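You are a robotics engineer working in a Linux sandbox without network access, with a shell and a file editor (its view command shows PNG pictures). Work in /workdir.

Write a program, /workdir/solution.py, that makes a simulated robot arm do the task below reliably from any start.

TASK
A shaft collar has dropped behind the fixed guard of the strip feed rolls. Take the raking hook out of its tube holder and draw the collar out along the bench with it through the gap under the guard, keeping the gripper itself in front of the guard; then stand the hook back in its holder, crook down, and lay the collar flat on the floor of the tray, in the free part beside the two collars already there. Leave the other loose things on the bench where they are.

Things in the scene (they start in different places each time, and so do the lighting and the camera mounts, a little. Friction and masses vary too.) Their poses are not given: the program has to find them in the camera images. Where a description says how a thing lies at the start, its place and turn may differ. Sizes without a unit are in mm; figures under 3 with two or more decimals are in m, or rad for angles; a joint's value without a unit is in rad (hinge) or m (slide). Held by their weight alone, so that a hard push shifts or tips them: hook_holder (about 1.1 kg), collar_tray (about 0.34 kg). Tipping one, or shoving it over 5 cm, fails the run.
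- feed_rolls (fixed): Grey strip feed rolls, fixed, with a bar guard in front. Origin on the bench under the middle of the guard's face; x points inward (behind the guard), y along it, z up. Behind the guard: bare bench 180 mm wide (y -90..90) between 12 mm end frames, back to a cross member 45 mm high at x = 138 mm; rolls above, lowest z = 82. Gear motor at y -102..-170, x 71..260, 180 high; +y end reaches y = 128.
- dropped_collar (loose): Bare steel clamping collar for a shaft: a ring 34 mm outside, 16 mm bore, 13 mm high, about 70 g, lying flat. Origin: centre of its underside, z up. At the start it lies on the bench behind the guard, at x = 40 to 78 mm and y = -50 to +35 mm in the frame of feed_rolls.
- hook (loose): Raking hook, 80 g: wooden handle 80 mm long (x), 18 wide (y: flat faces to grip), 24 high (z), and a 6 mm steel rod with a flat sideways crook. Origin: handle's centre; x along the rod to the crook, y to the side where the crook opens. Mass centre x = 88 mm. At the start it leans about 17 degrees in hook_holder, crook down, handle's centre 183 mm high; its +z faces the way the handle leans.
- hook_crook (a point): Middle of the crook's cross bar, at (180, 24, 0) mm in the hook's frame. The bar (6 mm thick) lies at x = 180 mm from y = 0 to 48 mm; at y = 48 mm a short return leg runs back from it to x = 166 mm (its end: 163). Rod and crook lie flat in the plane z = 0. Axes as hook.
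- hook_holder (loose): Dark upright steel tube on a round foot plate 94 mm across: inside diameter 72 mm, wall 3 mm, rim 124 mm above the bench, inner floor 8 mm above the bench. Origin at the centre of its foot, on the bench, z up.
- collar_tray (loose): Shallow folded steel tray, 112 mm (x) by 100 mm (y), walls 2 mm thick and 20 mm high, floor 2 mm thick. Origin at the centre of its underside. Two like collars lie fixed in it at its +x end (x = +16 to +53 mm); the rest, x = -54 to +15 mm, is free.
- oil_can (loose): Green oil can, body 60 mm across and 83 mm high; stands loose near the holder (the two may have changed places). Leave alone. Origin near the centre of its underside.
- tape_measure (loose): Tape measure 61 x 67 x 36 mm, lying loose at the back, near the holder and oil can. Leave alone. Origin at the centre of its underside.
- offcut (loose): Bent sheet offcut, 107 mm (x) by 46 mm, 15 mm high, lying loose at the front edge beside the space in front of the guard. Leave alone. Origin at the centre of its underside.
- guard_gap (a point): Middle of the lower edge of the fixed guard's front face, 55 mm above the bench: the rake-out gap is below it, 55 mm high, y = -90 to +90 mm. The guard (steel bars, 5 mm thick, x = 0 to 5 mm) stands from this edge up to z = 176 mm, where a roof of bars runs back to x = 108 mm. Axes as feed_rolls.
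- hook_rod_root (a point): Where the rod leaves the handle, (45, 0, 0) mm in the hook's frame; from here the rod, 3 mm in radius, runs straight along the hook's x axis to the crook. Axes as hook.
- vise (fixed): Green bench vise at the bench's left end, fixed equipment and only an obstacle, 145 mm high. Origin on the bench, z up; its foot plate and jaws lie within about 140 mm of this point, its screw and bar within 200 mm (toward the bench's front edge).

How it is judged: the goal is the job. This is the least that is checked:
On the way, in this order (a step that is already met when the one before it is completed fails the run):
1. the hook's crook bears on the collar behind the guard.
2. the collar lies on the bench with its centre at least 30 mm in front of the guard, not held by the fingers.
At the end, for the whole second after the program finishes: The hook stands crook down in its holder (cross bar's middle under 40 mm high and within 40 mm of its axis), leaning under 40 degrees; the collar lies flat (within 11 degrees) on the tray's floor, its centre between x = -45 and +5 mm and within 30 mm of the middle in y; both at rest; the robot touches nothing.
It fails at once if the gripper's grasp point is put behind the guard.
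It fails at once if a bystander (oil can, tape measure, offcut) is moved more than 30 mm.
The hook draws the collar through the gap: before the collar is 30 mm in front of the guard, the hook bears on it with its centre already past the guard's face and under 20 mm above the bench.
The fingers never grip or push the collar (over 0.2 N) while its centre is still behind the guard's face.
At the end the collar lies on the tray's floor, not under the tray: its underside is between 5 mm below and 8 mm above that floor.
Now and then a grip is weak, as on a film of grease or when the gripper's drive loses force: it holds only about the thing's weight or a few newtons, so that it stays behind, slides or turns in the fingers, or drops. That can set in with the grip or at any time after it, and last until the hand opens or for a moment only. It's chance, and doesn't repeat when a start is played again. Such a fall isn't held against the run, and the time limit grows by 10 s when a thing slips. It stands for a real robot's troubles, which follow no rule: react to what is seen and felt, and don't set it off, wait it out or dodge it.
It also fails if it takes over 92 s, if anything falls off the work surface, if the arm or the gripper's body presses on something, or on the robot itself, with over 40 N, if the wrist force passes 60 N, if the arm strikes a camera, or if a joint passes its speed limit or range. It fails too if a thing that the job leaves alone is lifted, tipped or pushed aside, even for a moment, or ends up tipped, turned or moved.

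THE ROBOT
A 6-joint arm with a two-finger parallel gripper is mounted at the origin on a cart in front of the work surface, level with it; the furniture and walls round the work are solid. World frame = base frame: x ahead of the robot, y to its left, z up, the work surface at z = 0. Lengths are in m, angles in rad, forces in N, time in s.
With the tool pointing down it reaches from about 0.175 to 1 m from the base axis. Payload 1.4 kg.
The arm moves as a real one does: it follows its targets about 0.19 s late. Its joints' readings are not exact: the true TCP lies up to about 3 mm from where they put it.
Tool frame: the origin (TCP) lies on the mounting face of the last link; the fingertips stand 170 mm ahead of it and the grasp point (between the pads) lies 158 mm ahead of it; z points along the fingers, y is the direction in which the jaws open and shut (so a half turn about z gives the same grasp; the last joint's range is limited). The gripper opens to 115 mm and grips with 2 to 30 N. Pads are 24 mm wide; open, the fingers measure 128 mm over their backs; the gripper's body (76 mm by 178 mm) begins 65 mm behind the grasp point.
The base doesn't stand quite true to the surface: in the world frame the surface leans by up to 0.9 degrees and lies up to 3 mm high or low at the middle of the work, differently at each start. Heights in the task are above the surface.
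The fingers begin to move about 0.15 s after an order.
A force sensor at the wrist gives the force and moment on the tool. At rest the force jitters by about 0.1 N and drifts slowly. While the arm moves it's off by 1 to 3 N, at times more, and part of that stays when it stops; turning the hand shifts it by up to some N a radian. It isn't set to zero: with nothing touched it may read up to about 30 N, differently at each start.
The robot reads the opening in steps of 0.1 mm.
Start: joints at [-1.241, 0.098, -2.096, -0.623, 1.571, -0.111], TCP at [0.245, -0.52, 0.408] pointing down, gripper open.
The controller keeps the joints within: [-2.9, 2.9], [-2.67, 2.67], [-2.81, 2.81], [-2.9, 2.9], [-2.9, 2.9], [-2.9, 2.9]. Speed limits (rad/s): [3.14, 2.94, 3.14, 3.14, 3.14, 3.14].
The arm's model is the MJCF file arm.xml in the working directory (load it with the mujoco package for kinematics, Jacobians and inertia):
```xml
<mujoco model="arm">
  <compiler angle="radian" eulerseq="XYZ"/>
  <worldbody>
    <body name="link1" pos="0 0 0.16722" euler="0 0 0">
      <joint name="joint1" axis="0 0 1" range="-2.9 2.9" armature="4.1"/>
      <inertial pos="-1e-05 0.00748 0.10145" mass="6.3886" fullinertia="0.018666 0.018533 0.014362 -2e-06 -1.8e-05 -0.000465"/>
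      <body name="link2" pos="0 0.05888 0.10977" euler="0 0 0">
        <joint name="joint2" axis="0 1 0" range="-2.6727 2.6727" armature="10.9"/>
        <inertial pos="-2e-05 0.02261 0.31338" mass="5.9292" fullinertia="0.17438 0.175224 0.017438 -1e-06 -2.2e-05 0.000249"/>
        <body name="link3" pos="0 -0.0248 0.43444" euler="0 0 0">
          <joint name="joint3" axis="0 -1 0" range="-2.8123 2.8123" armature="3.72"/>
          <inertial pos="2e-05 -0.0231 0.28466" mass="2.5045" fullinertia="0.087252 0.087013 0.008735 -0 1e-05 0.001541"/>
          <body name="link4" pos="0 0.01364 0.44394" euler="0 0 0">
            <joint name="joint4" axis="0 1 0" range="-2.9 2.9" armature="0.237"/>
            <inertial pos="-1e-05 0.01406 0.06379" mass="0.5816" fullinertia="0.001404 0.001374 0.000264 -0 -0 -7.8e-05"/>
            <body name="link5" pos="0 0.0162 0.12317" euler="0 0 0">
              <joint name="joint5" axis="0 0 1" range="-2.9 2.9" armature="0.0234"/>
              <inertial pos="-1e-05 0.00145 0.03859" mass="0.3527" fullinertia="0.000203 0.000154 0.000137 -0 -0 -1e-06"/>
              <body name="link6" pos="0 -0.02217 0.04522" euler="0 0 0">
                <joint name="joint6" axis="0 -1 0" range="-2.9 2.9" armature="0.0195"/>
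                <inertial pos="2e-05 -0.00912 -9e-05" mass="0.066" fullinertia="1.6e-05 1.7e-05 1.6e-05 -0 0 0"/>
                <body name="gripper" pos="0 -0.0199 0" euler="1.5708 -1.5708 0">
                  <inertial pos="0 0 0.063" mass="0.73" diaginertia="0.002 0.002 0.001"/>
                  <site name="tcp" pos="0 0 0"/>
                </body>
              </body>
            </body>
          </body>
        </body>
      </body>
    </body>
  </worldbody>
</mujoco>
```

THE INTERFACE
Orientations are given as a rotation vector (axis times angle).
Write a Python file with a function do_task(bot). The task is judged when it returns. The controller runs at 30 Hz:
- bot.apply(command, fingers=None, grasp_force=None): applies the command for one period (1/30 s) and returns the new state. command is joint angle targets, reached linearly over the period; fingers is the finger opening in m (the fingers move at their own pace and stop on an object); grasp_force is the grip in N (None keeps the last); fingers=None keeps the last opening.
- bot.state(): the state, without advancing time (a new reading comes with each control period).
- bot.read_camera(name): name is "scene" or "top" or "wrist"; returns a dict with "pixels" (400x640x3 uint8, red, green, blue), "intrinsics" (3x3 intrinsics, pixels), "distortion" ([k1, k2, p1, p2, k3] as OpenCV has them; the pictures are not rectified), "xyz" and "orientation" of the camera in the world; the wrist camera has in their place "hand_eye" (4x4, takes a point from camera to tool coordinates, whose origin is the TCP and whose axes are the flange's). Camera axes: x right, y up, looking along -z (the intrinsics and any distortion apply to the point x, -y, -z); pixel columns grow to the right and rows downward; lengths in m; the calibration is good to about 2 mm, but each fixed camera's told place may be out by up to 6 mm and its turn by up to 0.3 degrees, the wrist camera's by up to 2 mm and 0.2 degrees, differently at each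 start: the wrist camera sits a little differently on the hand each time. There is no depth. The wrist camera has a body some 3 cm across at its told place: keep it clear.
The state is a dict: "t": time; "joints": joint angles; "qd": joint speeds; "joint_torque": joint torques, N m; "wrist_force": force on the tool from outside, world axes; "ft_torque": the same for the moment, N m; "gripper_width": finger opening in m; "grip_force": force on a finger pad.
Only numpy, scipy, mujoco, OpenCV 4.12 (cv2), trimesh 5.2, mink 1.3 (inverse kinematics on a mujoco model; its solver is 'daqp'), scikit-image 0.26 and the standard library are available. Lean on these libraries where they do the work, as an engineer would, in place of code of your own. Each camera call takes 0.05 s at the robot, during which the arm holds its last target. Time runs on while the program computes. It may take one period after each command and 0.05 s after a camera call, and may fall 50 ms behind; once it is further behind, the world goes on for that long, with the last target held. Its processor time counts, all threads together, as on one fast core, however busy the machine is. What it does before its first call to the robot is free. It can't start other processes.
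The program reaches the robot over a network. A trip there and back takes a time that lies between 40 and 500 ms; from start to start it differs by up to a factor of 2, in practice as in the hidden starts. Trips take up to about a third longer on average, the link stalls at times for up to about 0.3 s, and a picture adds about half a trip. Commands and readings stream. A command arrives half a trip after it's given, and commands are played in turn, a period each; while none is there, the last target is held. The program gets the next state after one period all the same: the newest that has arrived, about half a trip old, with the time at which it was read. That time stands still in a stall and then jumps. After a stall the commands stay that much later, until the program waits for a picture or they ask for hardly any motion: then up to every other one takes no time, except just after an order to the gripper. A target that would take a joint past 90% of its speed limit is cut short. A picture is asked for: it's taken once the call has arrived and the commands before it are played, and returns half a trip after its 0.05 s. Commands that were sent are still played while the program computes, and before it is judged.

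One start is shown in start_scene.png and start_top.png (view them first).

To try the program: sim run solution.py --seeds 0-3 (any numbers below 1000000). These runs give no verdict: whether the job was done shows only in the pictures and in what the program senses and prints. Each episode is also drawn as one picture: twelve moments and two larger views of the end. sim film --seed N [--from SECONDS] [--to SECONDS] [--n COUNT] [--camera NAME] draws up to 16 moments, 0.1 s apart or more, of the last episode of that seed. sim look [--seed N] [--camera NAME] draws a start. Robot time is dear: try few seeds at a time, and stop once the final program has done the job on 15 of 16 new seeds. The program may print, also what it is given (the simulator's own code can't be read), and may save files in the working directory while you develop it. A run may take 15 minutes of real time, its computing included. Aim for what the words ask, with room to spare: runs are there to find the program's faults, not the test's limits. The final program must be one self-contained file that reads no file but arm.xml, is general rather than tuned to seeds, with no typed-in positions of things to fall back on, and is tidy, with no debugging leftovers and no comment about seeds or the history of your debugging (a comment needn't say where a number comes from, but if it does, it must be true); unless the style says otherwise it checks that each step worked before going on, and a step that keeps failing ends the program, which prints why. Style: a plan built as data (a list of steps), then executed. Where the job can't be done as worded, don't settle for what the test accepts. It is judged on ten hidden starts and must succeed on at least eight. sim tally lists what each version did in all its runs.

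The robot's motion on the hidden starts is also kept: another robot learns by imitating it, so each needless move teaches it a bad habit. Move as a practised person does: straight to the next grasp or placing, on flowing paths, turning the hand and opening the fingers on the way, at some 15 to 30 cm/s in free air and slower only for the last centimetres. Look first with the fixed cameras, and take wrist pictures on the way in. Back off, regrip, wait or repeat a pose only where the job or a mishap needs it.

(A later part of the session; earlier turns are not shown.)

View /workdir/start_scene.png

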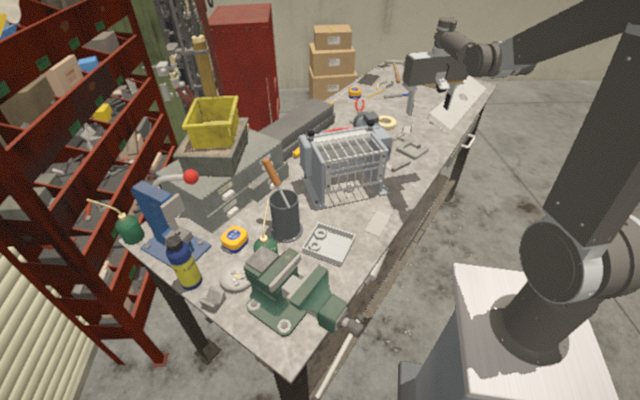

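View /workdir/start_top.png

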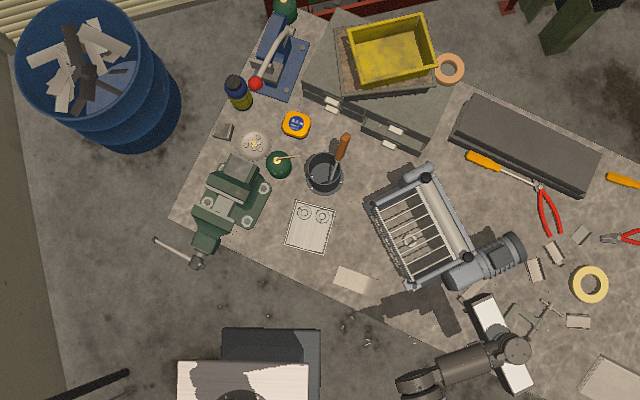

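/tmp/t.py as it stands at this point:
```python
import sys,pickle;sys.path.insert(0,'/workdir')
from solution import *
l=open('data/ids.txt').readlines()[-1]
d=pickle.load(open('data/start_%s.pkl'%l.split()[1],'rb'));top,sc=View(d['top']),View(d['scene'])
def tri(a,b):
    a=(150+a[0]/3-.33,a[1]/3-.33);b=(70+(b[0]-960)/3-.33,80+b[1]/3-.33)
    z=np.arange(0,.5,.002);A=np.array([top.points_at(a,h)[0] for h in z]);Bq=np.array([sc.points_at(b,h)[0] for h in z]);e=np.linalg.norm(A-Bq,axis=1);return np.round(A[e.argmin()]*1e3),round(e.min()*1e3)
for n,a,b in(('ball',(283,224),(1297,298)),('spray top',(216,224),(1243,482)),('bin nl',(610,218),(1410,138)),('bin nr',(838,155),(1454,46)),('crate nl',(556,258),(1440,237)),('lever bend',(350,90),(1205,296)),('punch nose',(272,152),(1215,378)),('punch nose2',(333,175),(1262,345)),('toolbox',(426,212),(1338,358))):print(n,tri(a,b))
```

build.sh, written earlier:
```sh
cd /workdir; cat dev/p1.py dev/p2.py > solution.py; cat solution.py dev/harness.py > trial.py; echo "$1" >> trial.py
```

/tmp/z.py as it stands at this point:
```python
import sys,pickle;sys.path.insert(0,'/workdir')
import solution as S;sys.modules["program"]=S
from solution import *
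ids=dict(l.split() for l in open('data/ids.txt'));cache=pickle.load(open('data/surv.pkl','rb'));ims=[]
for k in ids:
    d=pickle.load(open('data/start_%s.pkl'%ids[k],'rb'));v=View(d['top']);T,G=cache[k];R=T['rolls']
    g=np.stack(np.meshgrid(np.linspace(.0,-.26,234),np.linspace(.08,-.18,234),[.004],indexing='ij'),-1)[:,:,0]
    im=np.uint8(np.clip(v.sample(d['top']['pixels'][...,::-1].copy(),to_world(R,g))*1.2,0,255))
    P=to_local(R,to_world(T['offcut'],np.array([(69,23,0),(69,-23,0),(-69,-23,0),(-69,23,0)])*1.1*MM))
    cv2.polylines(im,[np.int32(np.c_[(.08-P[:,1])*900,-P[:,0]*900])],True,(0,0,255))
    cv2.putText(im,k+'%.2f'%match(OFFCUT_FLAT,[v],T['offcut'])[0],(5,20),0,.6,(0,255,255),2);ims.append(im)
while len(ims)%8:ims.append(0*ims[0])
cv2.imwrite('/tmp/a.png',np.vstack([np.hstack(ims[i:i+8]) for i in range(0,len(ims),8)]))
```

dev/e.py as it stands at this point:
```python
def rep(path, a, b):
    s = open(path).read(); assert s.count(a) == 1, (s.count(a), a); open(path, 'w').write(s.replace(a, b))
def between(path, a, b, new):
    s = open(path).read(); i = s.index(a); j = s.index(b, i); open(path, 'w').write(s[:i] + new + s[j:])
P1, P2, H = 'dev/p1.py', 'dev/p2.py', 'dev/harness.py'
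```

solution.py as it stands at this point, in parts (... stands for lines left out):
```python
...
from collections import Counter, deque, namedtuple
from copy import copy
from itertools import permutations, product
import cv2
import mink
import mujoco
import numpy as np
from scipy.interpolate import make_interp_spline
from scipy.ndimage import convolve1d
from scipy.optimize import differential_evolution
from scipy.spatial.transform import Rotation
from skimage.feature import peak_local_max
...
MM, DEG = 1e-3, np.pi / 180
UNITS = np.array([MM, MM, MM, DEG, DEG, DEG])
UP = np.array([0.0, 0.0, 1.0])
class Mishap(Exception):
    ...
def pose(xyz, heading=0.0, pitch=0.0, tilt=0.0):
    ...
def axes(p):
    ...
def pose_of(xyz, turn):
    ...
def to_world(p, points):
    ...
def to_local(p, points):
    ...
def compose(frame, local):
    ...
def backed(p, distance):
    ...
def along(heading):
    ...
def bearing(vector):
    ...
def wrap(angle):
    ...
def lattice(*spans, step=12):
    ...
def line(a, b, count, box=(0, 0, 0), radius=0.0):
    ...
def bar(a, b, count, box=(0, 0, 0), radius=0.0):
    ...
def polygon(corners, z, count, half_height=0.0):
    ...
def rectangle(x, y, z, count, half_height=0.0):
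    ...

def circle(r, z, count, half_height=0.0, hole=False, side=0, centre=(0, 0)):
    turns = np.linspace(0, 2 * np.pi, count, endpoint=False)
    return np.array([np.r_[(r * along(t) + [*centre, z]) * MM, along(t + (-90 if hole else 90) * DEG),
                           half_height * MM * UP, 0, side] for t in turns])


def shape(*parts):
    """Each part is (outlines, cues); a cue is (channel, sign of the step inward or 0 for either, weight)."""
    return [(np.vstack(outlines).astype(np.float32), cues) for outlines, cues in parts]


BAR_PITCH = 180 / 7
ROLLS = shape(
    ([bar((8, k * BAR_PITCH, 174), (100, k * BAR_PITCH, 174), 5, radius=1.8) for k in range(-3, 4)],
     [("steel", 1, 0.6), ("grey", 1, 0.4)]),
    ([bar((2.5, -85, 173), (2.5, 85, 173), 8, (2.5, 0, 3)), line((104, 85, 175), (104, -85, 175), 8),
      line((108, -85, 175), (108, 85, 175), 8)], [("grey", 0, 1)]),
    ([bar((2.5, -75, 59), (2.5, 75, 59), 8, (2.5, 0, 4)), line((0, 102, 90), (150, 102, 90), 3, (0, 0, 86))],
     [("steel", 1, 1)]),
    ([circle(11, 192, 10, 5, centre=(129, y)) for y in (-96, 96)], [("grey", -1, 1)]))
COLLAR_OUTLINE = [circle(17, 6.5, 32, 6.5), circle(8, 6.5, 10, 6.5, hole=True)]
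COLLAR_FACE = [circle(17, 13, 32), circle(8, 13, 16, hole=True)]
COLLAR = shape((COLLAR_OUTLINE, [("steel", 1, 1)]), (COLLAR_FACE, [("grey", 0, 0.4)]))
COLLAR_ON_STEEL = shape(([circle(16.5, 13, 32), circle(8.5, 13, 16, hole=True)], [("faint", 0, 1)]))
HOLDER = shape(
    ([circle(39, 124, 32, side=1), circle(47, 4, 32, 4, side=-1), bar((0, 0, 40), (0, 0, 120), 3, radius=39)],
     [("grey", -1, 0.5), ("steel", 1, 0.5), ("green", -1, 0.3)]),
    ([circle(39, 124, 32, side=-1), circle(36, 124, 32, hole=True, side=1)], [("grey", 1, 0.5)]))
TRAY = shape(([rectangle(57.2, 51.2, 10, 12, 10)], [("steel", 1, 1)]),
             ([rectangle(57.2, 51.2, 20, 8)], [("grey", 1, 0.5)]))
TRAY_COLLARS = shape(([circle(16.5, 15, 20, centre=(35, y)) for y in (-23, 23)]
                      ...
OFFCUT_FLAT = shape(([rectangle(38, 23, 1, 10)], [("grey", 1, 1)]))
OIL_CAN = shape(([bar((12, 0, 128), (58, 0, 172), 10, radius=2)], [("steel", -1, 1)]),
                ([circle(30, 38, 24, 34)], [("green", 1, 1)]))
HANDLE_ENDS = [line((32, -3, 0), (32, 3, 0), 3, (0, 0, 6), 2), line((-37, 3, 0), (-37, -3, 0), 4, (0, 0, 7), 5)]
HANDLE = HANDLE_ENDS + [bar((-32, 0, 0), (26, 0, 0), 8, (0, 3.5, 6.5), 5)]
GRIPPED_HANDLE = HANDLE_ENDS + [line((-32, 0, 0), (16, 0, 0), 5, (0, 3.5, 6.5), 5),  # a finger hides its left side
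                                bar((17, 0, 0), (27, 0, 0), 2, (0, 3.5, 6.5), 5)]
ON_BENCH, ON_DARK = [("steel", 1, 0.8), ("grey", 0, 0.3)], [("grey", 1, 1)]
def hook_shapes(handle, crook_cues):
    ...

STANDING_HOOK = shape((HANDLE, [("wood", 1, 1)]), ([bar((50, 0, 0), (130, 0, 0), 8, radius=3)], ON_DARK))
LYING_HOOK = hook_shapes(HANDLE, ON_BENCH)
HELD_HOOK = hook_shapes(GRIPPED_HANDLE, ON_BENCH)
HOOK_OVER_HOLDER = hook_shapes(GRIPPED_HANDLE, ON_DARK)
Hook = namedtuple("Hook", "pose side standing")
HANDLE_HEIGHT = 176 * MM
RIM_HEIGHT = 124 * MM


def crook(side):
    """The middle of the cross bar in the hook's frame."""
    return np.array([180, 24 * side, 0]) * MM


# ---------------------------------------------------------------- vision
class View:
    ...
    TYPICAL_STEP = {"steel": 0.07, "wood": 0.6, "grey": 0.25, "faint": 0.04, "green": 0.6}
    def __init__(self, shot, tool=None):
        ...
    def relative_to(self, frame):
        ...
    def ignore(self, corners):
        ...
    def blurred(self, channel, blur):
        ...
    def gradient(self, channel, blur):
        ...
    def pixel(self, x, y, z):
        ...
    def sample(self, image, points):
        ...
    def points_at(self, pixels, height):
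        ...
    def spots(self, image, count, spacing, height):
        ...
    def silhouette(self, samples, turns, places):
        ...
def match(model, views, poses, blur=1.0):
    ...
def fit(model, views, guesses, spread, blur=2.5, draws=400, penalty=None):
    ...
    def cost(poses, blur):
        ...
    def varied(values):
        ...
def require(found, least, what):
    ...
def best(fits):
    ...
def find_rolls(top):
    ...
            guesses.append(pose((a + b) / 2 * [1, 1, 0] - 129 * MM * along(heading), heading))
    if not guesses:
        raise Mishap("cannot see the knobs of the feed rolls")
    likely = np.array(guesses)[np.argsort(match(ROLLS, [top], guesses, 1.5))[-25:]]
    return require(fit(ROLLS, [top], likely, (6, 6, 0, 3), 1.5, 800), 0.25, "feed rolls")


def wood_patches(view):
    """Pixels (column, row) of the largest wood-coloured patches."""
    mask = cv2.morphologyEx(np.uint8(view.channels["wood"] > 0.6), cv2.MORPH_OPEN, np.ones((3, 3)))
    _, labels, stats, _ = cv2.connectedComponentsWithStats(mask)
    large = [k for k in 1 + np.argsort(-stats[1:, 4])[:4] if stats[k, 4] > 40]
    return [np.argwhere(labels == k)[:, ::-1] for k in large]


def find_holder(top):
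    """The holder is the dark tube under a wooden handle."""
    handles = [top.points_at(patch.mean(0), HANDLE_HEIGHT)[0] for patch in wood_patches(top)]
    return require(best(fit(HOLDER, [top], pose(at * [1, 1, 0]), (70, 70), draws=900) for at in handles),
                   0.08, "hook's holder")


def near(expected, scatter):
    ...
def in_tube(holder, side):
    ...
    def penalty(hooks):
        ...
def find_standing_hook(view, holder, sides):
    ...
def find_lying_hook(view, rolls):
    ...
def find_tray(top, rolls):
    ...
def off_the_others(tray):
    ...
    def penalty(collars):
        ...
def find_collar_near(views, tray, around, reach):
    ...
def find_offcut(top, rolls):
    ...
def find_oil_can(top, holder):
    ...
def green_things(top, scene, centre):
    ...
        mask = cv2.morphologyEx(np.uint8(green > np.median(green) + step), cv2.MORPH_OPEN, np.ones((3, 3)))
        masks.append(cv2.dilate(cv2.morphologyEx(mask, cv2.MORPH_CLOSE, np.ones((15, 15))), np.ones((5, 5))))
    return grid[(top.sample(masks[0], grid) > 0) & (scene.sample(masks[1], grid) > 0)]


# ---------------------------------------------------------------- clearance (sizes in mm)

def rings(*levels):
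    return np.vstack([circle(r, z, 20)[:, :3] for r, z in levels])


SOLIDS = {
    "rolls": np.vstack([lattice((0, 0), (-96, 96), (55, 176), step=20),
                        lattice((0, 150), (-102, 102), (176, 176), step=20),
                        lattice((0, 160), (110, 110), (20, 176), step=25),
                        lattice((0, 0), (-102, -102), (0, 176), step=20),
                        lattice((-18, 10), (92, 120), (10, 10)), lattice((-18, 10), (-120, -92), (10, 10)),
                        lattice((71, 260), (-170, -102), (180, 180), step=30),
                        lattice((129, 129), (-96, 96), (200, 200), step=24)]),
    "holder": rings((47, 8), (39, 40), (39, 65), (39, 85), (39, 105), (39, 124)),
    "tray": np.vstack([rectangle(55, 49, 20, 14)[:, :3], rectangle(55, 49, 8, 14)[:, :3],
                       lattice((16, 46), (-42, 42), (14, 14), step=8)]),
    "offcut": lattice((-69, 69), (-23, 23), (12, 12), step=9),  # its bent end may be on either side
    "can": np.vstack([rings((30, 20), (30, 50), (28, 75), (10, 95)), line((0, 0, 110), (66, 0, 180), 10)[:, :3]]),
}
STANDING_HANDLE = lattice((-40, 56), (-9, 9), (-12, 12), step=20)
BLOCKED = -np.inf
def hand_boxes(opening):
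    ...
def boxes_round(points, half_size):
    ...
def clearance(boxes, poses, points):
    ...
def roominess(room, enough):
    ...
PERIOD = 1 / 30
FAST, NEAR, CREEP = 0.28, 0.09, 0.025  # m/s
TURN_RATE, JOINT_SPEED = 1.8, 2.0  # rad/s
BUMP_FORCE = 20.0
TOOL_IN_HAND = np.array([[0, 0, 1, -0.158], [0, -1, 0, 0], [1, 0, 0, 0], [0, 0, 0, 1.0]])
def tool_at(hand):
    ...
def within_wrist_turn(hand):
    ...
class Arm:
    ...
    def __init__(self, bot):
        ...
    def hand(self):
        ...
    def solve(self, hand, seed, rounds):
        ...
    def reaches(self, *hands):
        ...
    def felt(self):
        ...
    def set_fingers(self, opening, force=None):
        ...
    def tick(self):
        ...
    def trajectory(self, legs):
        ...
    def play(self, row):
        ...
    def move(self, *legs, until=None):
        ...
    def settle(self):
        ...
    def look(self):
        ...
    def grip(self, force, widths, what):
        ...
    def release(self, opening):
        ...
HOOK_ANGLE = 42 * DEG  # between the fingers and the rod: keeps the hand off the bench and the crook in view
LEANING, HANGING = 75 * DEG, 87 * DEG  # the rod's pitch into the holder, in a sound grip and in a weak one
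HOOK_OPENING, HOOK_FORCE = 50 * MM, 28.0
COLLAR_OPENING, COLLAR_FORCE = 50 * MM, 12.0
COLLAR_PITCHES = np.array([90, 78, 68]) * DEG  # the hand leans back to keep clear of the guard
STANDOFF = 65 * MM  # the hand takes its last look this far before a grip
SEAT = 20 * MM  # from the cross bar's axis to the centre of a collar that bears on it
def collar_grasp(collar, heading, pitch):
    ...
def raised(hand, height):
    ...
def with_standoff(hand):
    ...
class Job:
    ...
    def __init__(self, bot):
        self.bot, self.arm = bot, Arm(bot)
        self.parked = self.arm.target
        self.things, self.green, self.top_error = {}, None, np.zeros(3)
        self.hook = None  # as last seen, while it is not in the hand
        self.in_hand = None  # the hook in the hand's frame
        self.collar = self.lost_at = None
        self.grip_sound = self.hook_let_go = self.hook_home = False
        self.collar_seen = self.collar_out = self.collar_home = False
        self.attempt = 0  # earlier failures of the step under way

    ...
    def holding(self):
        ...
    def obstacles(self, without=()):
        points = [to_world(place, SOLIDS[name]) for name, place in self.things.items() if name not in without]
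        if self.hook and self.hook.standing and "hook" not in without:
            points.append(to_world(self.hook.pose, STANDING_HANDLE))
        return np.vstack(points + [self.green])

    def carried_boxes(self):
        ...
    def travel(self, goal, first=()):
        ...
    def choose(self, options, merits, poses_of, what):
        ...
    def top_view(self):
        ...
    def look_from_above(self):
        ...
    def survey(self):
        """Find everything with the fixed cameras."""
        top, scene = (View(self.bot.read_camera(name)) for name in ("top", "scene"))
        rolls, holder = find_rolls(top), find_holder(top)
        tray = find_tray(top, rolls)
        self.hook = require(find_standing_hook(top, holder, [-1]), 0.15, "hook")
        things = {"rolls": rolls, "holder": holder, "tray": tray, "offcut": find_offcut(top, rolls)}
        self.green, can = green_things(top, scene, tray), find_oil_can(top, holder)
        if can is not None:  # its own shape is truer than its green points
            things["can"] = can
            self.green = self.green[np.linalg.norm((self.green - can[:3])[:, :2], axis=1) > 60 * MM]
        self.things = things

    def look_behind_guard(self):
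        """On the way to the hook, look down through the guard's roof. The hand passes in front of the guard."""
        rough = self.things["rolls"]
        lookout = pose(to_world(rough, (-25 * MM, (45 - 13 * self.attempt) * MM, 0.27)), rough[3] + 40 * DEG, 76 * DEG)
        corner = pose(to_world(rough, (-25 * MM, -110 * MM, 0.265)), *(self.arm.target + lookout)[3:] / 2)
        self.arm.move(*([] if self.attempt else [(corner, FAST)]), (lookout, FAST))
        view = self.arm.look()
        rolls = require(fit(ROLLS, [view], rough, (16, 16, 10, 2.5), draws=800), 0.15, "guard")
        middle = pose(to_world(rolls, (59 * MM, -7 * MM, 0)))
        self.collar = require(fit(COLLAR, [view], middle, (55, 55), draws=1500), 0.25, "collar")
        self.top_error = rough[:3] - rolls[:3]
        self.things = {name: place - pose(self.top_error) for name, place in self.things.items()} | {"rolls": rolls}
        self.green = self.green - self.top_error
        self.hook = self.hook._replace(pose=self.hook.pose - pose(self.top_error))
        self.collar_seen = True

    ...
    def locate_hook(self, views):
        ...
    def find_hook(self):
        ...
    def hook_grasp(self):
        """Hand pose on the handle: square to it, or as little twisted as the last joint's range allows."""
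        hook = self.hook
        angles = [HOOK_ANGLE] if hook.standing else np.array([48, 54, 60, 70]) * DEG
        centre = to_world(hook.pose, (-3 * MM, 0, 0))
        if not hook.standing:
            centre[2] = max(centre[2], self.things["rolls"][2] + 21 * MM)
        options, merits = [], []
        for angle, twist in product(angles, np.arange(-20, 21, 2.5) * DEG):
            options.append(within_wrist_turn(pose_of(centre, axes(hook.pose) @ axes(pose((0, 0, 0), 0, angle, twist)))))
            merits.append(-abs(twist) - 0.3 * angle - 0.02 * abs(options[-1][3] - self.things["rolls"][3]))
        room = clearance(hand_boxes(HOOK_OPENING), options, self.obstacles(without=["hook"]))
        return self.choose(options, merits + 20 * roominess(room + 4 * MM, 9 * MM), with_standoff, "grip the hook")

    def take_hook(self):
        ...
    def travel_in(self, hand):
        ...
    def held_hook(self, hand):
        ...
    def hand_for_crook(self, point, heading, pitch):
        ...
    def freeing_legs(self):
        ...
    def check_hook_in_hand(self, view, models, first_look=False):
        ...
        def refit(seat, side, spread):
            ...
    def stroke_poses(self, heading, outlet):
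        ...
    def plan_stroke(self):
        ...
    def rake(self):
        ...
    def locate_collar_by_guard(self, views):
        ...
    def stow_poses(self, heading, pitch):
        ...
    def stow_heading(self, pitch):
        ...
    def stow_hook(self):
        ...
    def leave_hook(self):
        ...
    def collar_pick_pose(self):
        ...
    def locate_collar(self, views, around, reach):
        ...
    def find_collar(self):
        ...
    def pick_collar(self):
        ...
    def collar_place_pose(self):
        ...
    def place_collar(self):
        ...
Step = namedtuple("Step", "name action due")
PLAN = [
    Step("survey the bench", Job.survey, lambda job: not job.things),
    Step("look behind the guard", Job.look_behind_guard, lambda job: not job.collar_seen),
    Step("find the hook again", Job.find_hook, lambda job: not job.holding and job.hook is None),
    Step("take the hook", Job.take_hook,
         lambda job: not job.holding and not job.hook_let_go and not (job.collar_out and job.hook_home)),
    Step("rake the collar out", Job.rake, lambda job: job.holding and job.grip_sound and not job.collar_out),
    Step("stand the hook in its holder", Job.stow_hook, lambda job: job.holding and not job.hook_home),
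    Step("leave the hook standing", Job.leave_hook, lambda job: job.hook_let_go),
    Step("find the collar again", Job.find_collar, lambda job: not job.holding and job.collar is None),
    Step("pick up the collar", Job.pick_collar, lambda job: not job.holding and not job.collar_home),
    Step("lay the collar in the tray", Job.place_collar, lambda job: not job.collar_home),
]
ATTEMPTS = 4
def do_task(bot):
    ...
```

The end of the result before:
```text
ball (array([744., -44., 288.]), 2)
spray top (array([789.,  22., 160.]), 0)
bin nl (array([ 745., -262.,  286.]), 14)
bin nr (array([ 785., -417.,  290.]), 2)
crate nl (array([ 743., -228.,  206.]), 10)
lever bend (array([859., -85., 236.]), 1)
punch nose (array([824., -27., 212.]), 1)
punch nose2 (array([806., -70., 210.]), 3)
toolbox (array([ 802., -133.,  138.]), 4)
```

```bash
cd /workdir && python - <<'EOF'
exec(open('dev/e.py').read())
between(P1, "def wood_patches", "def find_holder", '''def patches(mask):
    """Pixels (column, row) of the largest patches in a mask."""
    mask = cv2.morphologyEx(np.uint8(mask), cv2.MORPH_OPEN, np.ones((3, 3)))
    _, labels, stats, _ = cv2.connectedComponentsWithStats(mask)
    large = [k for k in 1 + np.argsort(-stats[1:, 4])[:4] if stats[k, 4] > 40]
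    return [np.argwhere(labels == k)[:, ::-1] for k in large]


def wood_patches(view):
    return patches(view.channels["wood"] > 0.6)


''')
s = open(P1).read().rstrip('\n') + '''


def tall_things(top):
    """Points on what stands high behind the holder: the red ball on the punch's lever, and the yellow bin."""
    red = -np.maximum(top.channels["green"], 2 * top.channels["green"] - top.channels["steel"])
    red = cv2.GaussianBlur(red, (0, 0), 2) - cv2.GaussianBlur(red, (0, 0), 10)
    ball = top.spots(red, 1, 8, TALL_HEIGHT)[0]
    lever = to_world(pose(ball, bearing(ball)), lattice((-16, 90), (-16, 16), (-40, 16), step=16))
    yellow = top.blurred("green", 1) - top.blurred("steel", 1)
    rims = [top.points_at(patch[::7], TALL_HEIGHT) for patch in patches(yellow > np.median(yellow) + 0.6)[:1]]
    return np.vstack([lever, *rims])
'''
open(P1, 'w').write(s)
rep(P1, "RIM_HEIGHT = 124 * MM\n", "RIM_HEIGHT = 124 * MM\nTALL_HEIGHT = 288 * MM  # of the lever's ball and the bin's rim\n")
EOF
sh dev/build.sh ""; cat > /tmp/z.py <<'EOF'
import sys,pickle;sys.path.insert(0,'/workdir')
from solution import *
ims=[]
for i,l in enumerate(open('data/ids.txt')):
    d=pickle.load(open('data/start_%s.pkl'%l.split()[1],'rb'));v=View(d['top']);P=tall_things(v);B=P[120:];print(l.split()[0],len(P),np.round(B.min(0)[:2]*1e3),np.round(B.max(0)[:2]*1e3),end=' | ')
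    if i%5==2:
        g=np.stack(np.meshgrid(np.linspace(.95,.55,400),np.linspace(.03,-.45,480),[.288],indexing='ij'),-1)[:,:,0]
        im=v.sample(d['top']['pixels'][...,::-1].copy(),g)
        for x,y,z in P:cv2.circle(im,(int((.03-y)*1000),int((.95-x)*1000)),1,(255,0,0),-1)
        ims.append(im)
cv2.imwrite('/tmp/a.png',np.vstack([np.hstack(ims[:4]),np.hstack(ims[4:8])]))
EOF
python /tmp/z.py | fold -w 180 -s
```

View /tmp/a.png

```text
106: 809 [ 735. -429.] [ 905. -242.] | 8: 852 [ 742. -425.] [ 911. -237.] | 9: 824 [ 752. -417.] [ 920. -232.] | 10: 793 [ 746. -423.] [ 912. -237.] | 11: 771 [ 734. -418.] [ 901. 
-235.] | 12: 806 [ 742. -419.] [ 910. -234.] | 13: 778 [ 752. -421.] [ 902. -235.] | 14: 829 [ 739. -415.] [ 909. -225.] | 15: 833 [ 748. -419.] [ 908. -238.] | 16: 826 [ 742. 
-423.] [ 911. -242.] | 17: 796 [ 744. -420.] [ 891. -237.] | 18: 796 [ 741. -418.] [ 909. -233.] | 19: 792 [ 746. -415.] [ 911. -229.] | 20: 680 [ 742. -422.] [ 912. -238.] | 21: 
694 [ 761. -416.] [ 921. -229.] | 22: 832 [ 744. -426.] [ 911. -238.] | 23: 763 [ 744. -427.] [ 912. -239.] | 24: 843 [ 735. -416.] [ 898. -230.] | 25: 606 [ 750. -419.] [ 907. 
-233.] | 26: 783 [ 737. -417.] [ 902. -235.] | 27: 800 [ 744. -422.] [ 914. -238.] | 28: 813 [ 741. -412.] [ 912. -230.] | 29: 816 [ 740. -415.] [ 909. -227.] | 30: 737 [ 735. 
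-422.] [ 902. -236.] | 31: 800 [ 748. -418.] [ 917. -235.] | 32: 816 [ 746. -412.] [ 913. -228.] | 33: 793 [ 749. -420.] [ 912. -236.] | 34: 796 [ 749. -427.] [ 897. -244.] | 35: 
722 [ 754. -421.] [ 911. -238.] | 36: 834 [ 743. -421.] [ 909. -238.] | 37: 827 [ 750. -417.] [ 916. -228.] | 38: 816 [ 754. -415.] [ 916. -228.] | 39: 845 [ 742. -430.] [ 907. 
-239.] | 40: 825 [ 738. -424.] [ 903. -241.] | 41: 557 [ 742. -398.] [ 904. -230.] | 42: 751 [ 755. -428.] [ 915. -242.] | 116: 822 [ 749. -417.] [ 907. -232.] | 137: 855 [ 734. 
-418.] [ 897. -231.] |
```

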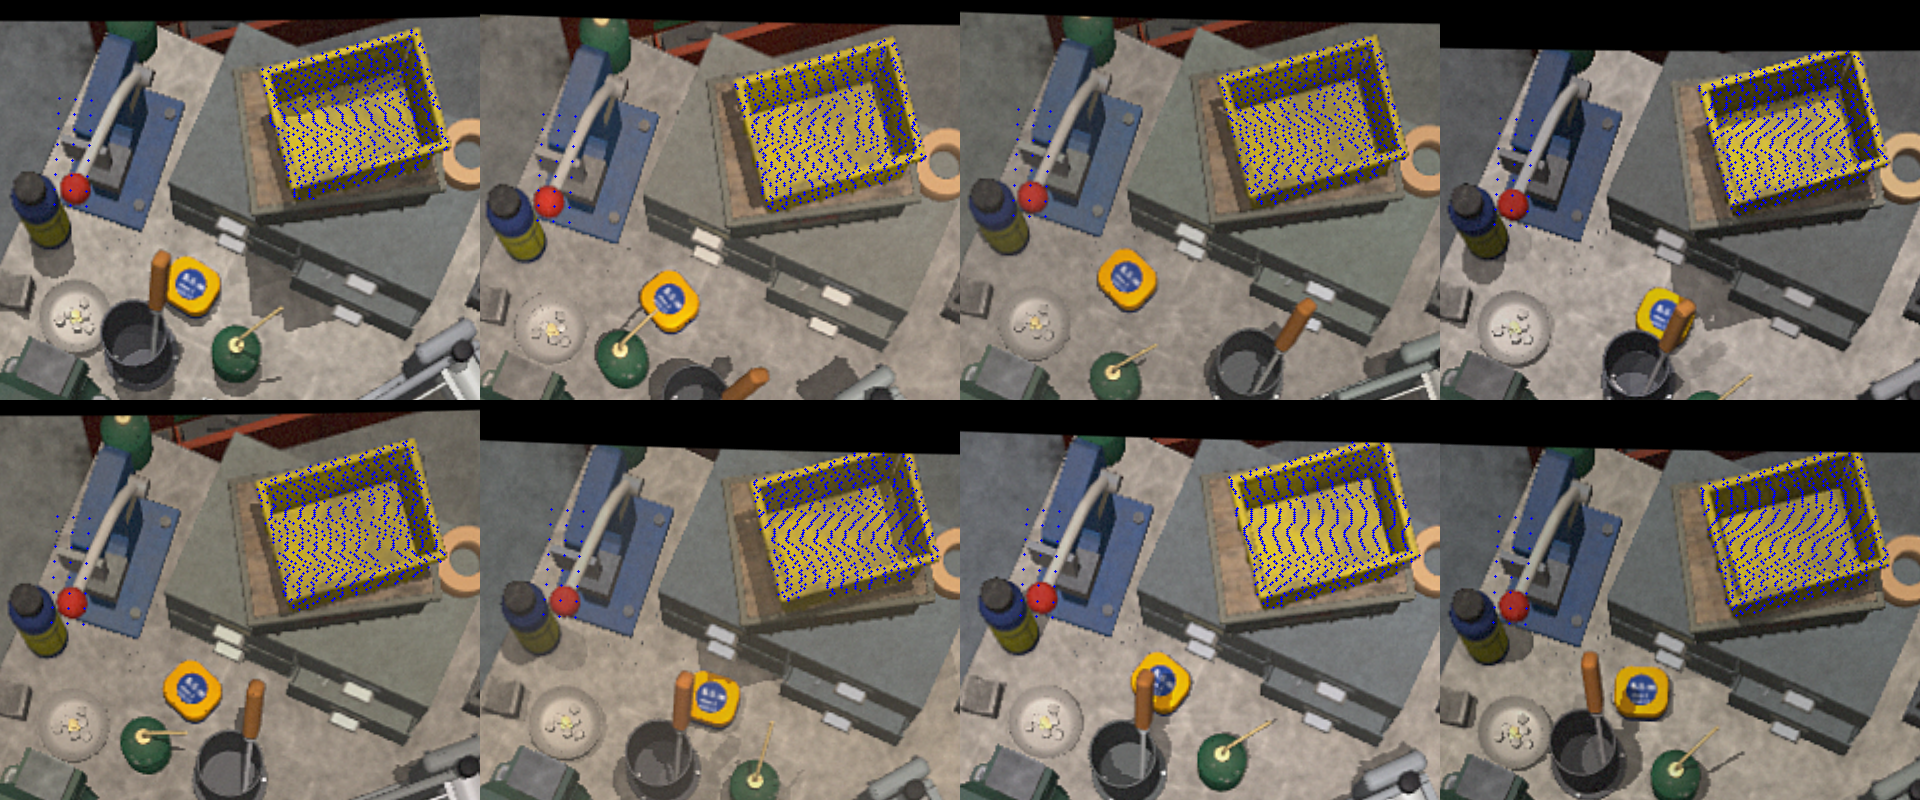

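```bash
cd /workdir && python - <<'EOF'
exec(open('dev/e.py').read())
rep(P1, '''    ball = top.spots(red, 1, 8, TALL_HEIGHT)[0]
    lever = to_world(pose(ball, bearing(ball)), lattice((-16, 90), (-16, 16), (-40, 16), step=16))
''', '''    ball = top.spots(red, 1, 8, TALL_HEIGHT) + rings((10, -14), (17, 0), (10, 14))
''')
rep(P1, "patch[::7]", "patch[::19]"); rep(P1, "np.vstack([lever, *rims])", "np.vstack([ball, *rims])")
s = open(P2).read(); i = s.index("def rings("); j = s.index("SOLIDS = {"); blk = s[i:j]; open(P2, 'w').write(s[:i] + s[j:])
rep(P1, "def shape(", blk.replace("):\n", '):\n    """Points on level circles given as (radius, height)."""\n', 1) + "def shape(")
between(P2, "        self.green, can = green_things", "    def look_behind_guard", '''        green, can = green_things(top, scene, tray), find_oil_can(top, holder)
        if can is not None:  # its own shape is truer than its green points
            things["can"] = can
            green = green[np.linalg.norm((green - can[:3])[:, :2], axis=1) > 60 * MM]
        self.things, self.clutter = things, np.vstack([green, tall_things(top)])

''')
s = open(P2).read().replace("self.green", "self.clutter"); open(P2, 'w').write(s)
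for f in ('dev/harness.py', 'dev/plan.py'):
    s = open(f).read().replace("J.green", "J.clutter"); open(f, 'w').write(s)
EOF
sh dev/build.sh ""; cat > dev/plan2.py <<'EOF'
import sys,pickle,os;sys.path.insert(0,'/workdir')
import solution as S;sys.modules["program"]=S
from solution import *
cache=pickle.load(open('data/surv2.pkl','rb')) if os.path.exists('data/surv2.pkl') else {}
for l in open('data/ids.txt'):
    n,k=l.split();d=pickle.load(open('data/start_%s.pkl'%k,'rb'))
    class B:
        state=staticmethod(lambda:d['state']);read_camera=staticmethod(lambda k:d[k])
    J=Job(B)
    if n not in cache:J.survey();cache[n]=(J.things,J.clutter,J.hook)
    J.things,J.clutter,J.hook=cache[n];R=J.things['rolls'];H=J.things['holder'];tall=J.clutter[J.clutter[:,2]>.2];ball,bin_=tall[:60],tall[60:]
    g=J.hook_grasp();hb=hand_boxes(.05);f=lambda b,P,pts:int(1e3*clearance(b,P,pts).min())
    s='%4s holder %s take h %4.0f ball %3d bin %3d'%(n,np.int32(H[:2]*1e3),g[3]/DEG,f(hb,with_standoff(g),ball),f(hb,with_standoff(g),bin_))
    J.hook=None;J.in_hand=Hook(pose((.004,.001,.003),0,-41*DEG),-1,False);J.arm.opening=J.arm.held_width=.018;J.arm.target=pose((.4,-.15,.12),R[3],65*DEG)
    h=J.stow_heading(LEANING);P=J.stow_poses(h,LEANING);P=np.vstack([np.linspace(P[0],P[2],8),np.linspace(P[2],backed(P[2],STANDOFF),4)])
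    handle=boxes_round(lattice((-30,50),(0,0),(0,0),step=20)-crook(-1),12*MM);lean=pose(H[:3]+20*MM*along(h)+11*MM*UP,h,63*DEG)
    print(s,'| stow h %4.0f ball %3d bin %3d all %3d handle %3d'%(h/DEG,f(hb,P,ball),f(hb,P,bin_),f(hb,P,J.obstacles(['holder'])),f(handle,lean,J.obstacles(['holder']))))
pickle.dump(cache,open('data/surv2.pkl','wb'))
EOF
python dev/plan2.py
```

```text
106: holder [ 627 -134] take h -183 ball  28 bin  50 | stow h  -92 ball  15 bin  48 all  15 handle  53
  8: holder [ 621 -139] take h  126 ball  71 bin 106 | stow h  -63 ball  25 bin  54 all  25 handle  55
  9: holder [650 -89] take h -180 ball  32 bin  48 | stow h -128 ball  22 bin  73 all  22 handle  64
 10: holder [ 591 -237] take h  127 ball 137 bin  58 | stow h  -62 ball  98 bin  38 all  38 handle  49
 11: holder [ 610 -243] take h  134 ball  95 bin  45 | stow h -152 ball 101 bin  30 all  30 handle  71
 12: holder [ 641 -215] take h  138 ball  70 bin  42 | stow h -169 ball  64 bin  22 all  22 handle  64
 13: holder [ 624 -266] take h -183 ball 115 bin  55 | stow h -143 ball 121 bin  25 all  25 handle  74
 14: holder [ 580 -184] take h  109 ball  96 bin  54 | stow h  -58 ball  78 bin  39 all  34 handle  32
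 15: holder [ 618 -258] take h -179 ball 105 bin  62 | stow h   17 ball  82 bin  47 all  36 handle  58
 16: holder [ 600 -238] take h -189 ball 105 bin  80 | stow h  -62 ball  84 bin  31 all  31 handle  49
 17: holder [ 603 -232] take h -192 ball 126 bin  84 | stow h -121 ball 114 bin  27 all  17 handle  39
 18: holder [ 630 -115] take h  112 ball  26 bin 105 | stow h -100 ball  27 bin  48 all  27 handle  55
 19: holder [ 621 -266] take h  133 ball 138 bin  21 | stow h -143 ball 120 bin  22 all  22 handle  75
 20: holder [ 634 -163] take h  122 ball  41 bin  83 | stow h  -74 ball  11 bin  20 all  11 handle  56
 21: holder [ 638 -151] take h -182 ball  40 bin  62 | stow h  -53 ball  28 bin  44 all  28 handle  70
 22: holder [ 582 -207] take h  108 ball 112 bin  51 | stow h  -60 ball  94 bin  37 all  26 handle  30
 23: holder [ 621 -212] take h  131 ball  98 bin  61 | stow h -149 ball  87 bin  18 all  18 handle  52
 24: holder [ 618 -157] take h  138 ball  69 bin  90 | stow h  -94 ball  42 bin  27 all  27 handle  64
 25: holder [629 -94] take h -171 ball  42 bin  82 | stow h -109 ball  18 bin  75 all  18 handle  51
 26: holder [ 605 -260] take h  133 ball 139 bin  33 | stow h   17 ball  81 bin  55 all  38 handle  70
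 27: holder [ 602 -222] take h -178 ball  74 bin  73 | stow h  -70 ball  64 bin  30 all  19 handle  39
 28: holder [ 625 -236] take h -188 ball 100 bin  51 | stow h -151 ball  99 bin  19 all  19 handle  60
 29: holder [ 615 -203] take h -189 ball  82 bin  65 | stow h -148 ball  91 bin  17 all   9 handle  31
 30: holder [ 641 -116] take h -182 ball  21 bin  47 | stow h -120 ball  22 bin  42 all  22 handle  64
 31: holder [ 618 -242] take h -163 ball 101 bin  43 | stow h   19 ball  61 bin  43 all  15 handle  34
Traceback (most recent call last):
  File "/workdir/dev/plan2.py", line 12, in <module>
    g=J.hook_grasp();hb=hand_boxes(.05);f=lambda b,P,pts:int(1e3*clearance(b,P,pts).min())
  File "/workdir/solution.py", line 818, in hook_grasp
    return self.choose(options, merits + 20 * roominess(room + 4 * MM, 9 * MM), with_standoff, "grip the hook")
           ~~~~~~~~~~~^^^^^^^^^^^^^^^^^^^^^^^^^^^^^^^^^^^^^^^^^^^^^^^^^^^^^^^^^^^^^^^^^^^^^^^^^^^^^^^^^^^^^^^^^
  File "/workdir/solution.py", line 744, in choose
    raise Mishap(f"the arm has no room or reach to {what}")
solution.Mishap: the arm has no room or reach to grip the hook
```

```bash
cd /workdir && cat > /tmp/t.py <<'EOF'
import sys,pickle,os;sys.path.insert(0,'/workdir')
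import solution as S;sys.modules["program"]=S
from solution import *
ids=dict(l.split() for l in open('data/ids.txt'))
for n in('32:','35:','137:'):
    d=pickle.load(open('data/start_%s.pkl'%ids[n],'rb'))
    class B:
        state=staticmethod(lambda:d['state']);read_camera=staticmethod(lambda k:d[k])
    J=Job(B);J.survey();hook=J.hook;print(n,np.round(hook.pose/UNITS));tall=J.clutter[J.clutter[:,2]>.2];centre=to_world(hook.pose,(-3*MM,0,0))
    for a in(42,50,58):
        o=[within_wrist_turn(pose_of(centre,axes(hook.pose)@axes(pose((0,0,0),0,a*DEG,t*DEG)))) for t in range(-20,21,5)]
        print(a,np.int32(1e3*clearance(hand_boxes(.05),o,tall[:60])),np.int32(1e3*clearance(hand_boxes(.05),o,J.obstacles(['hook']))),[int(J.arm.reaches(*with_standoff(h))) for h in o],np.int32(np.array(o)[:,3]/DEG))
EOF
python /tmp/t.py
```

```text
32: [ 683. -115.  175.  156.   64.    2.]
42 [ 22  15   8   3  -2  -8 -13 -18 -23] [ 22  15   8   3  -2  -8 -13 -18 -23] [0, 0, 0, 0, 0, 0, 1, 1, 1] [-185 -190  165  160  156  151  147  142  138]
50 [33 27 21 16 10  5  0 -4 -9] [30 27 21 16 10  5  0 -4 -9] [0, 0, 0, 0, 0, 0, 1, 1, 1] [-185 -190  165  160  156  151  147  142  138]
58 [40 36 31 26 22 18 13  9  5] [29 29 28 26 22 18 13  9  5] [0, 0, 0, 0, 0, 0, 1, 1, 1] [-185 -190  165  160  156  151  147  142  138]
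35: [ 665. -164.  176.  108.   65.    5.]
42 [32 24 15  5 -1 -1  3  8 11] [32 24 15  5 -1 -1  3  8 11] [1, 1, 1, 1, 1, 1, 1, 1, 1] [125 121 116 112 107 103  98  94  89]
50 [ 32  24  15   5  -5 -13 -14  -9  -6] [ 30  24  15   5  -5 -13 -14  -9  -6] [1, 1, 1, 1, 1, 1, 1, 1, 1] [125 121 116 112 107 103  98  94  89]
58 [ 32  24  15   5  -5 -14 -18 -14  -9] [ 28  24  15   5  -5 -14 -18 -14  -9] [1, 1, 1, 1, 1, 1, 1, 1, 1] [125 121 116 112 107 103  98  94  89]
137: [ 695. -116.  173.  178.   64.    4.]
42 [31 27 22 18 13  9  4  0 -3] [29 27 22 18 13  9  4  0 -3] [1, 1, 1, 1, 0, 0, 0, 0, 0] [-164 -168 -173 -177 -181 -186 -191  164  159]
50 [43 39 35 31 27 23 20 16 13] [27 27 27 27 26 23 20 16 13] [1, 1, 1, 1, 0, 0, 0, 0, 0] [-164 -168 -173 -177 -181 -186 -191  164  159]
58 [52 48 45 42 38 35 32 29 26] [24 25 26 25 25 25 26 27 26] [1, 1, 1, 1, 0, 0, 0, 0, 0] [-164 -168 -173 -177 -181 -186 -191  164  159]
```

```bash
cd /workdir && python - <<'EOF'
exec(open('dev/e.py').read())
rep(P2, "angles = [HOOK_ANGLE] if hook.standing else np.array([48, 54, 60, 70]) * DEG", "angles = HOOK_ANGLE + np.array([0, 7, 14] if hook.standing else [6, 12, 18, 28]) * DEG")
rep(P2, "merits + 20 * roominess(room + 4 * MM, 9 * MM)", "merits + 25 * roominess(room + 4 * MM, 16 * MM)")
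rep(P2, '''square to it, or as little twisted as the last joint's range allows."""''', '''square to it, or as little twisted as room and the last joint allow."""''')
EOF
sh dev/build.sh ""; cat > dev/plan2.py <<'EOF'
import sys,pickle,os;sys.path.insert(0,'/workdir')
import solution as S;sys.modules["program"]=S
from solution import *
cache=pickle.load(open('data/surv2.pkl','rb')) if os.path.exists('data/surv2.pkl') else {}
for l in open('data/ids.txt'):
    n,k=l.split();d=pickle.load(open('data/start_%s.pkl'%k,'rb'))
    class B:
        state=staticmethod(lambda:d['state']);read_camera=staticmethod(lambda k:d[k])
    J=Job(B)
    if n not in cache:J.survey();cache[n]=(J.things,J.clutter,J.hook);pickle.dump(cache,open('data/surv2.pkl','wb'))
    J.things,J.clutter,J.hook=cache[n];R=J.things['rolls'];H=J.things['holder'];A=J.arm;tall=J.clutter[J.clutter[:,2]>.2];out=[]
    def move(*legs,name=None):
        rows=A.trajectory(legs);A.target,A.joints=rows[-1,:6],rows[-1,6:];hb=hand_boxes(A.opening)
        pts=J.obstacles(['holder','hook']);out.append('%3d/%3d %.1fs'%(1e3*clearance(hb,rows[::2,:6],tall).min(),1e3*clearance(hb,rows[::2,:6],pts).min(),len(rows)/30))
    A.move=move
    move((pose(to_world(R,(-.025,.045,.27)),R[3]+40*DEG,76*DEG),FAST));out.clear();A.opening=.05
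    g=J.hook_grasp();J.travel(backed(g,STANDOFF));J.travel_in(g);hook=J.hook;J.hook=None
    J.in_hand=hook._replace(pose=pose_of(to_local(g,hook.pose[:3]),axes(g).T@axes(hook.pose)));A.opening=A.held_width=.018;J.grip_sound=True
    J.travel(J.hand_for_crook(to_world(R,(-.055,0,.112)),R[3],30*DEG),J.freeing_legs())
    move((J.hand_for_crook(to_world(R,(-.06,.02,.053)),R[3],24*DEG),FAST));out.pop()
    h=J.stow_heading(LEANING);P=J.stow_poses(h,LEANING);J.travel(P[0]);move((P[1],.15),(P[2],.15))
    A.held_width=None;A.opening=.05;J.hook=Hook(J.held_hook(P[2]),-1,True);J.collar=pose(to_world(R,(-.08,.02,0)))
    try:J.travel(backed(J.collar_pick_pose(),STANDOFF),[(backed(P[2],STANDOFF),.2)])
    except Mishap:pass
    print('%4s'%n,np.int32(H[:2]*1e3),'ang %3.0f tw %3.0f'%(J.in_hand.pose[4]/DEG,J.in_hand.pose[5]/DEG),'stow %4.0f'%(h/DEG),' | '.join(out))
EOF
python dev/plan2.py
```

```text
106: [ 627 -134] ang -42 tw   4 stow -102  28/ 28 2.1s |  28/ 28 1.0s |  28/ 28 3.1s |  49/ 49 2.0s |  21/ 21 1.4s |  35/ 35 1.9s
  8: [ 621 -139] ang -42 tw  -0 stow  -53  53/ 53 1.8s |  71/ 38 1.0s |  68/ 46 3.3s |  62/ 62 1.9s |  25/ 25 1.4s |  25/ 25 2.2s
  9: [650 -89] ang -44 tw  15 stow -138  35/ 35 2.1s |  32/ 32 1.0s |  32/ 32 3.1s |  39/ 39 2.1s |  21/ 21 1.4s |  38/ 27 2.0s
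 10: [ 591 -237] ang -42 tw   0 stow  -62  37/ 37 2.0s |  58/ 30 1.0s |  46/ 34 3.8s |  86/ 55 1.6s |  35/ 35 1.4s |  35/ 35 1.9s
 11: [ 610 -243] ang -43 tw -13 stow  -82  28/ 28 2.1s |  45/ 28 1.0s |  26/ 26 3.8s |  72/ 54 2.2s |  27/ 27 1.4s |  30/ 11 1.9s
 12: [ 641 -215] ang -43 tw -13 stow -149  38/ 38 2.1s |  42/ 42 1.0s |  33/ 33 4.2s |  54/ 44 2.2s |  20/ 20 1.4s |  34/ 26 2.0s
 13: [ 624 -266] ang -42 tw   0 stow -143  40/ 40 1.9s |  55/ 34 1.0s |  45/ 34 3.0s |  56/ 45 1.9s |  21/ 21 1.4s |  30/ 30 2.0s
 14: [ 580 -184] ang -42 tw   0 stow  -58  53/ 53 1.7s |  54/ 35 1.0s |  54/ 36 3.5s |  85/ 74 1.9s |  38/ 38 1.4s |  38/ 33 2.1s
 15: [ 618 -258] ang -42 tw   0 stow   17  43/ 43 1.9s |  62/ 46 1.0s |  46/ 46 2.9s |  85/ 38 2.2s |  44/ 44 1.4s |  44/ 37 2.4s
 16: [ 600 -238] ang -42 tw  -0 stow  -62  55/ 54 2.0s |  80/ 41 1.0s |  58/ 41 3.0s |  85/ 58 1.7s |  28/ 28 1.4s |  28/ 28 2.0s
 17: [ 603 -232] ang -43 tw   9 stow   29  55/ 51 2.1s |  84/ 34 1.0s |  65/ 34 3.1s |  85/ 41 2.0s |  63/ 37 1.4s |  56/ 37 2.6s
 18: [ 630 -115] ang -42 tw   0 stow -100  26/ 26 1.8s |  26/ 26 1.0s |  26/ 26 3.6s |  49/ 46 1.9s |  22/ 22 1.4s |  39/ 28 1.8s
 19: [ 621 -266] ang -42 tw  -2 stow -143  18/ 18 2.0s |  21/ 21 1.0s |  21/ 21 3.9s |  56/ 35 1.9s |  23/ 23 1.4s |  35/ 35 1.8s
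 20: [ 634 -163] ang -42 tw  -0 stow  -94  36/ 36 1.8s |  41/ 41 1.0s |  41/ 41 3.7s |  52/ 44 2.0s |  22/ 22 1.4s |  22/ 12 1.9s
 21: [ 638 -151] ang -43 tw   9 stow -133  33/ 33 1.9s |  40/ 37 1.0s |  40/ 37 2.9s |  61/ 31 1.9s |  30/ 30 1.4s |  30/ 21 1.8s
 22: [ 582 -207] ang -42 tw   0 stow  -60  49/ 49 1.7s |  51/ 27 1.0s |  51/ 34 3.5s |  99/ 63 1.8s |  36/ 36 1.4s |  36/ 25 2.0s
 23: [ 621 -212] ang -42 tw   0 stow -149  32/ 32 2.0s |  61/ 37 1.0s |  50/ 37 4.1s |  73/ 46 1.9s |  16/ 16 1.4s |  29/ 17 1.7s
 24: [ 618 -157] ang -42 tw   0 stow  -94  33/ 33 2.0s |  69/ 46 1.0s |  68/ 58 3.7s |  62/ 62 2.1s |  26/ 26 1.4s |  24/ 19 1.9s
 25: [629 -94] ang -42 tw   0 stow -109  42/ 42 2.0s |  42/ 42 1.0s |  39/ 39 2.8s |  47/ 47 2.1s |  15/ 15 1.4s |  31/ 31 2.0s
 26: [ 605 -260] ang -42 tw  -4 stow -123  23/ 23 1.9s |  33/ 33 1.0s |  25/ 25 3.8s |  72/ 72 2.0s |  13/ 13 1.4s |  26/ 18 1.8s
 27: [ 602 -222] ang -42 tw  -0 stow  -70  47/ 47 1.9s |  73/ 36 1.0s |  51/ 49 2.9s |  86/ 70 1.7s |  26/ 26 1.4s |  26/ 18 1.9s
 28: [ 625 -236] ang -42 tw   0 stow -151  41/ 41 2.0s |  51/ 43 1.0s |  36/ 36 3.0s |  52/ 45 2.0s |  16/ 16 1.4s |  32/ 15 1.7s
 29: [ 615 -203] ang -42 tw   2 stow -148  41/ 41 2.0s |  65/ 17 1.0s |  45/ 30 2.9s |  78/ 39 1.8s |  14/ 14 1.4s |  27/  9 1.6s
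 30: [ 641 -116] ang -44 tw  15 stow -150  24/ 24 2.1s |  21/ 21 1.0s |  21/ 21 3.1s |  53/ 53 2.1s |  32/ 32 1.4s |  33/ 25 1.9s
 31: [ 618 -242] ang -42 tw  -0 stow   39  36/ 36 1.8s |  43/ 35 1.0s |  35/ 35 2.9s |  82/ 51 2.2s |  32/ 32 1.4s |  31/ 31 2.6s
 32: [645 -76] ang -56 tw  -6 stow  -97  16/ 16 2.4s |  10/ 10 1.0s |   3/  3 3.9s |  38/ 38 2.0s |  15/ 15 1.4s |  25/ 25 1.8s
 33: [ 595 -209] ang -42 tw   0 stow  -69  50/ 50 1.7s |  53/ 18 1.0s |  53/ 28 3.3s |  86/ 40 1.7s |  40/ 33 1.4s |  40/ 20 2.0s
 34: [ 627 -139] ang -43 tw  11 stow -103  39/ 39 2.1s |  36/ 36 1.0s |  36/ 36 3.1s |  59/ 59 2.1s |  17/ 17 1.4s |  38/ 38 1.9s
 35: [ 658 -108] ang -42 tw   6 stow -129  10/ 10 1.7s |  10/ 10 1.0s |  10/ 10 3.4s |  44/ 44 2.3s |  20/ 20 1.4s |  41/ 25 2.1s
 36: [ 611 -255] ang -43 tw  -9 stow  -73  30/ 30 2.0s |  42/ 42 1.0s |  31/ 31 3.8s |  69/ 66 1.8s |  22/ 22 1.4s |  24/ 24 2.0s
 37: [ 624 -143] ang -42 tw   6 stow  -53  39/ 39 2.1s |  43/ 43 1.0s |  43/ 43 3.0s |  57/ 57 1.9s |  22/ 22 1.4s |  22/ 22 2.3s
 38: [ 588 -255] ang -42 tw  -0 stow  -73  66/ 63 1.7s |  66/ 26 1.0s |  66/ 34 3.6s |  68/ 68 1.8s |  36/ 36 1.4s |  36/ 36 2.0s
 39: [ 630 -118] ang -43 tw   9 stow -111  37/ 37 2.0s |  38/ 38 1.0s |  38/ 38 3.0s |  48/ 28 2.0s |  18/ 18 1.4s |  36/ 36 1.9s
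 40: [ 618 -149] ang -42 tw   0 stow  -84  38/ 38 1.7s |  38/ 38 1.0s |  38/ 38 3.5s |  74/ 29 1.8s |  14/ 14 1.4s |  29/ 29 2.0s
 41: [ 614 -224] ang -42 tw  -0 stow   20  36/ 36 2.0s |  55/ 46 1.0s |  41/ 41 2.8s |  94/ 54 2.1s |  34/ 34 1.4s |  34/ 34 2.3s
 42: [ 602 -138] ang -42 tw  -0 stow  -63  55/ 55 2.0s |  68/ 54 1.0s |  52/ 52 2.8s |  71/ 70 1.9s |  41/ 41 1.4s |  41/ 20 2.0s
116: [ 579 -130] ang -42 tw   0 stow  -63  80/ 65 2.1s |  80/ 50 1.0s |  80/ 50 3.7s |  69/ 21 1.6s |  56/ 56 1.4s |  56/ 13 2.1s
137: [ 645 -100] ang -42 tw   4 stow -129  22/ 22 2.0s |  18/ 18 1.0s |  18/ 18 2.9s |  44/ 44 2.2s |  21/ 21 1.4s |  45/ 34 2.1s
```

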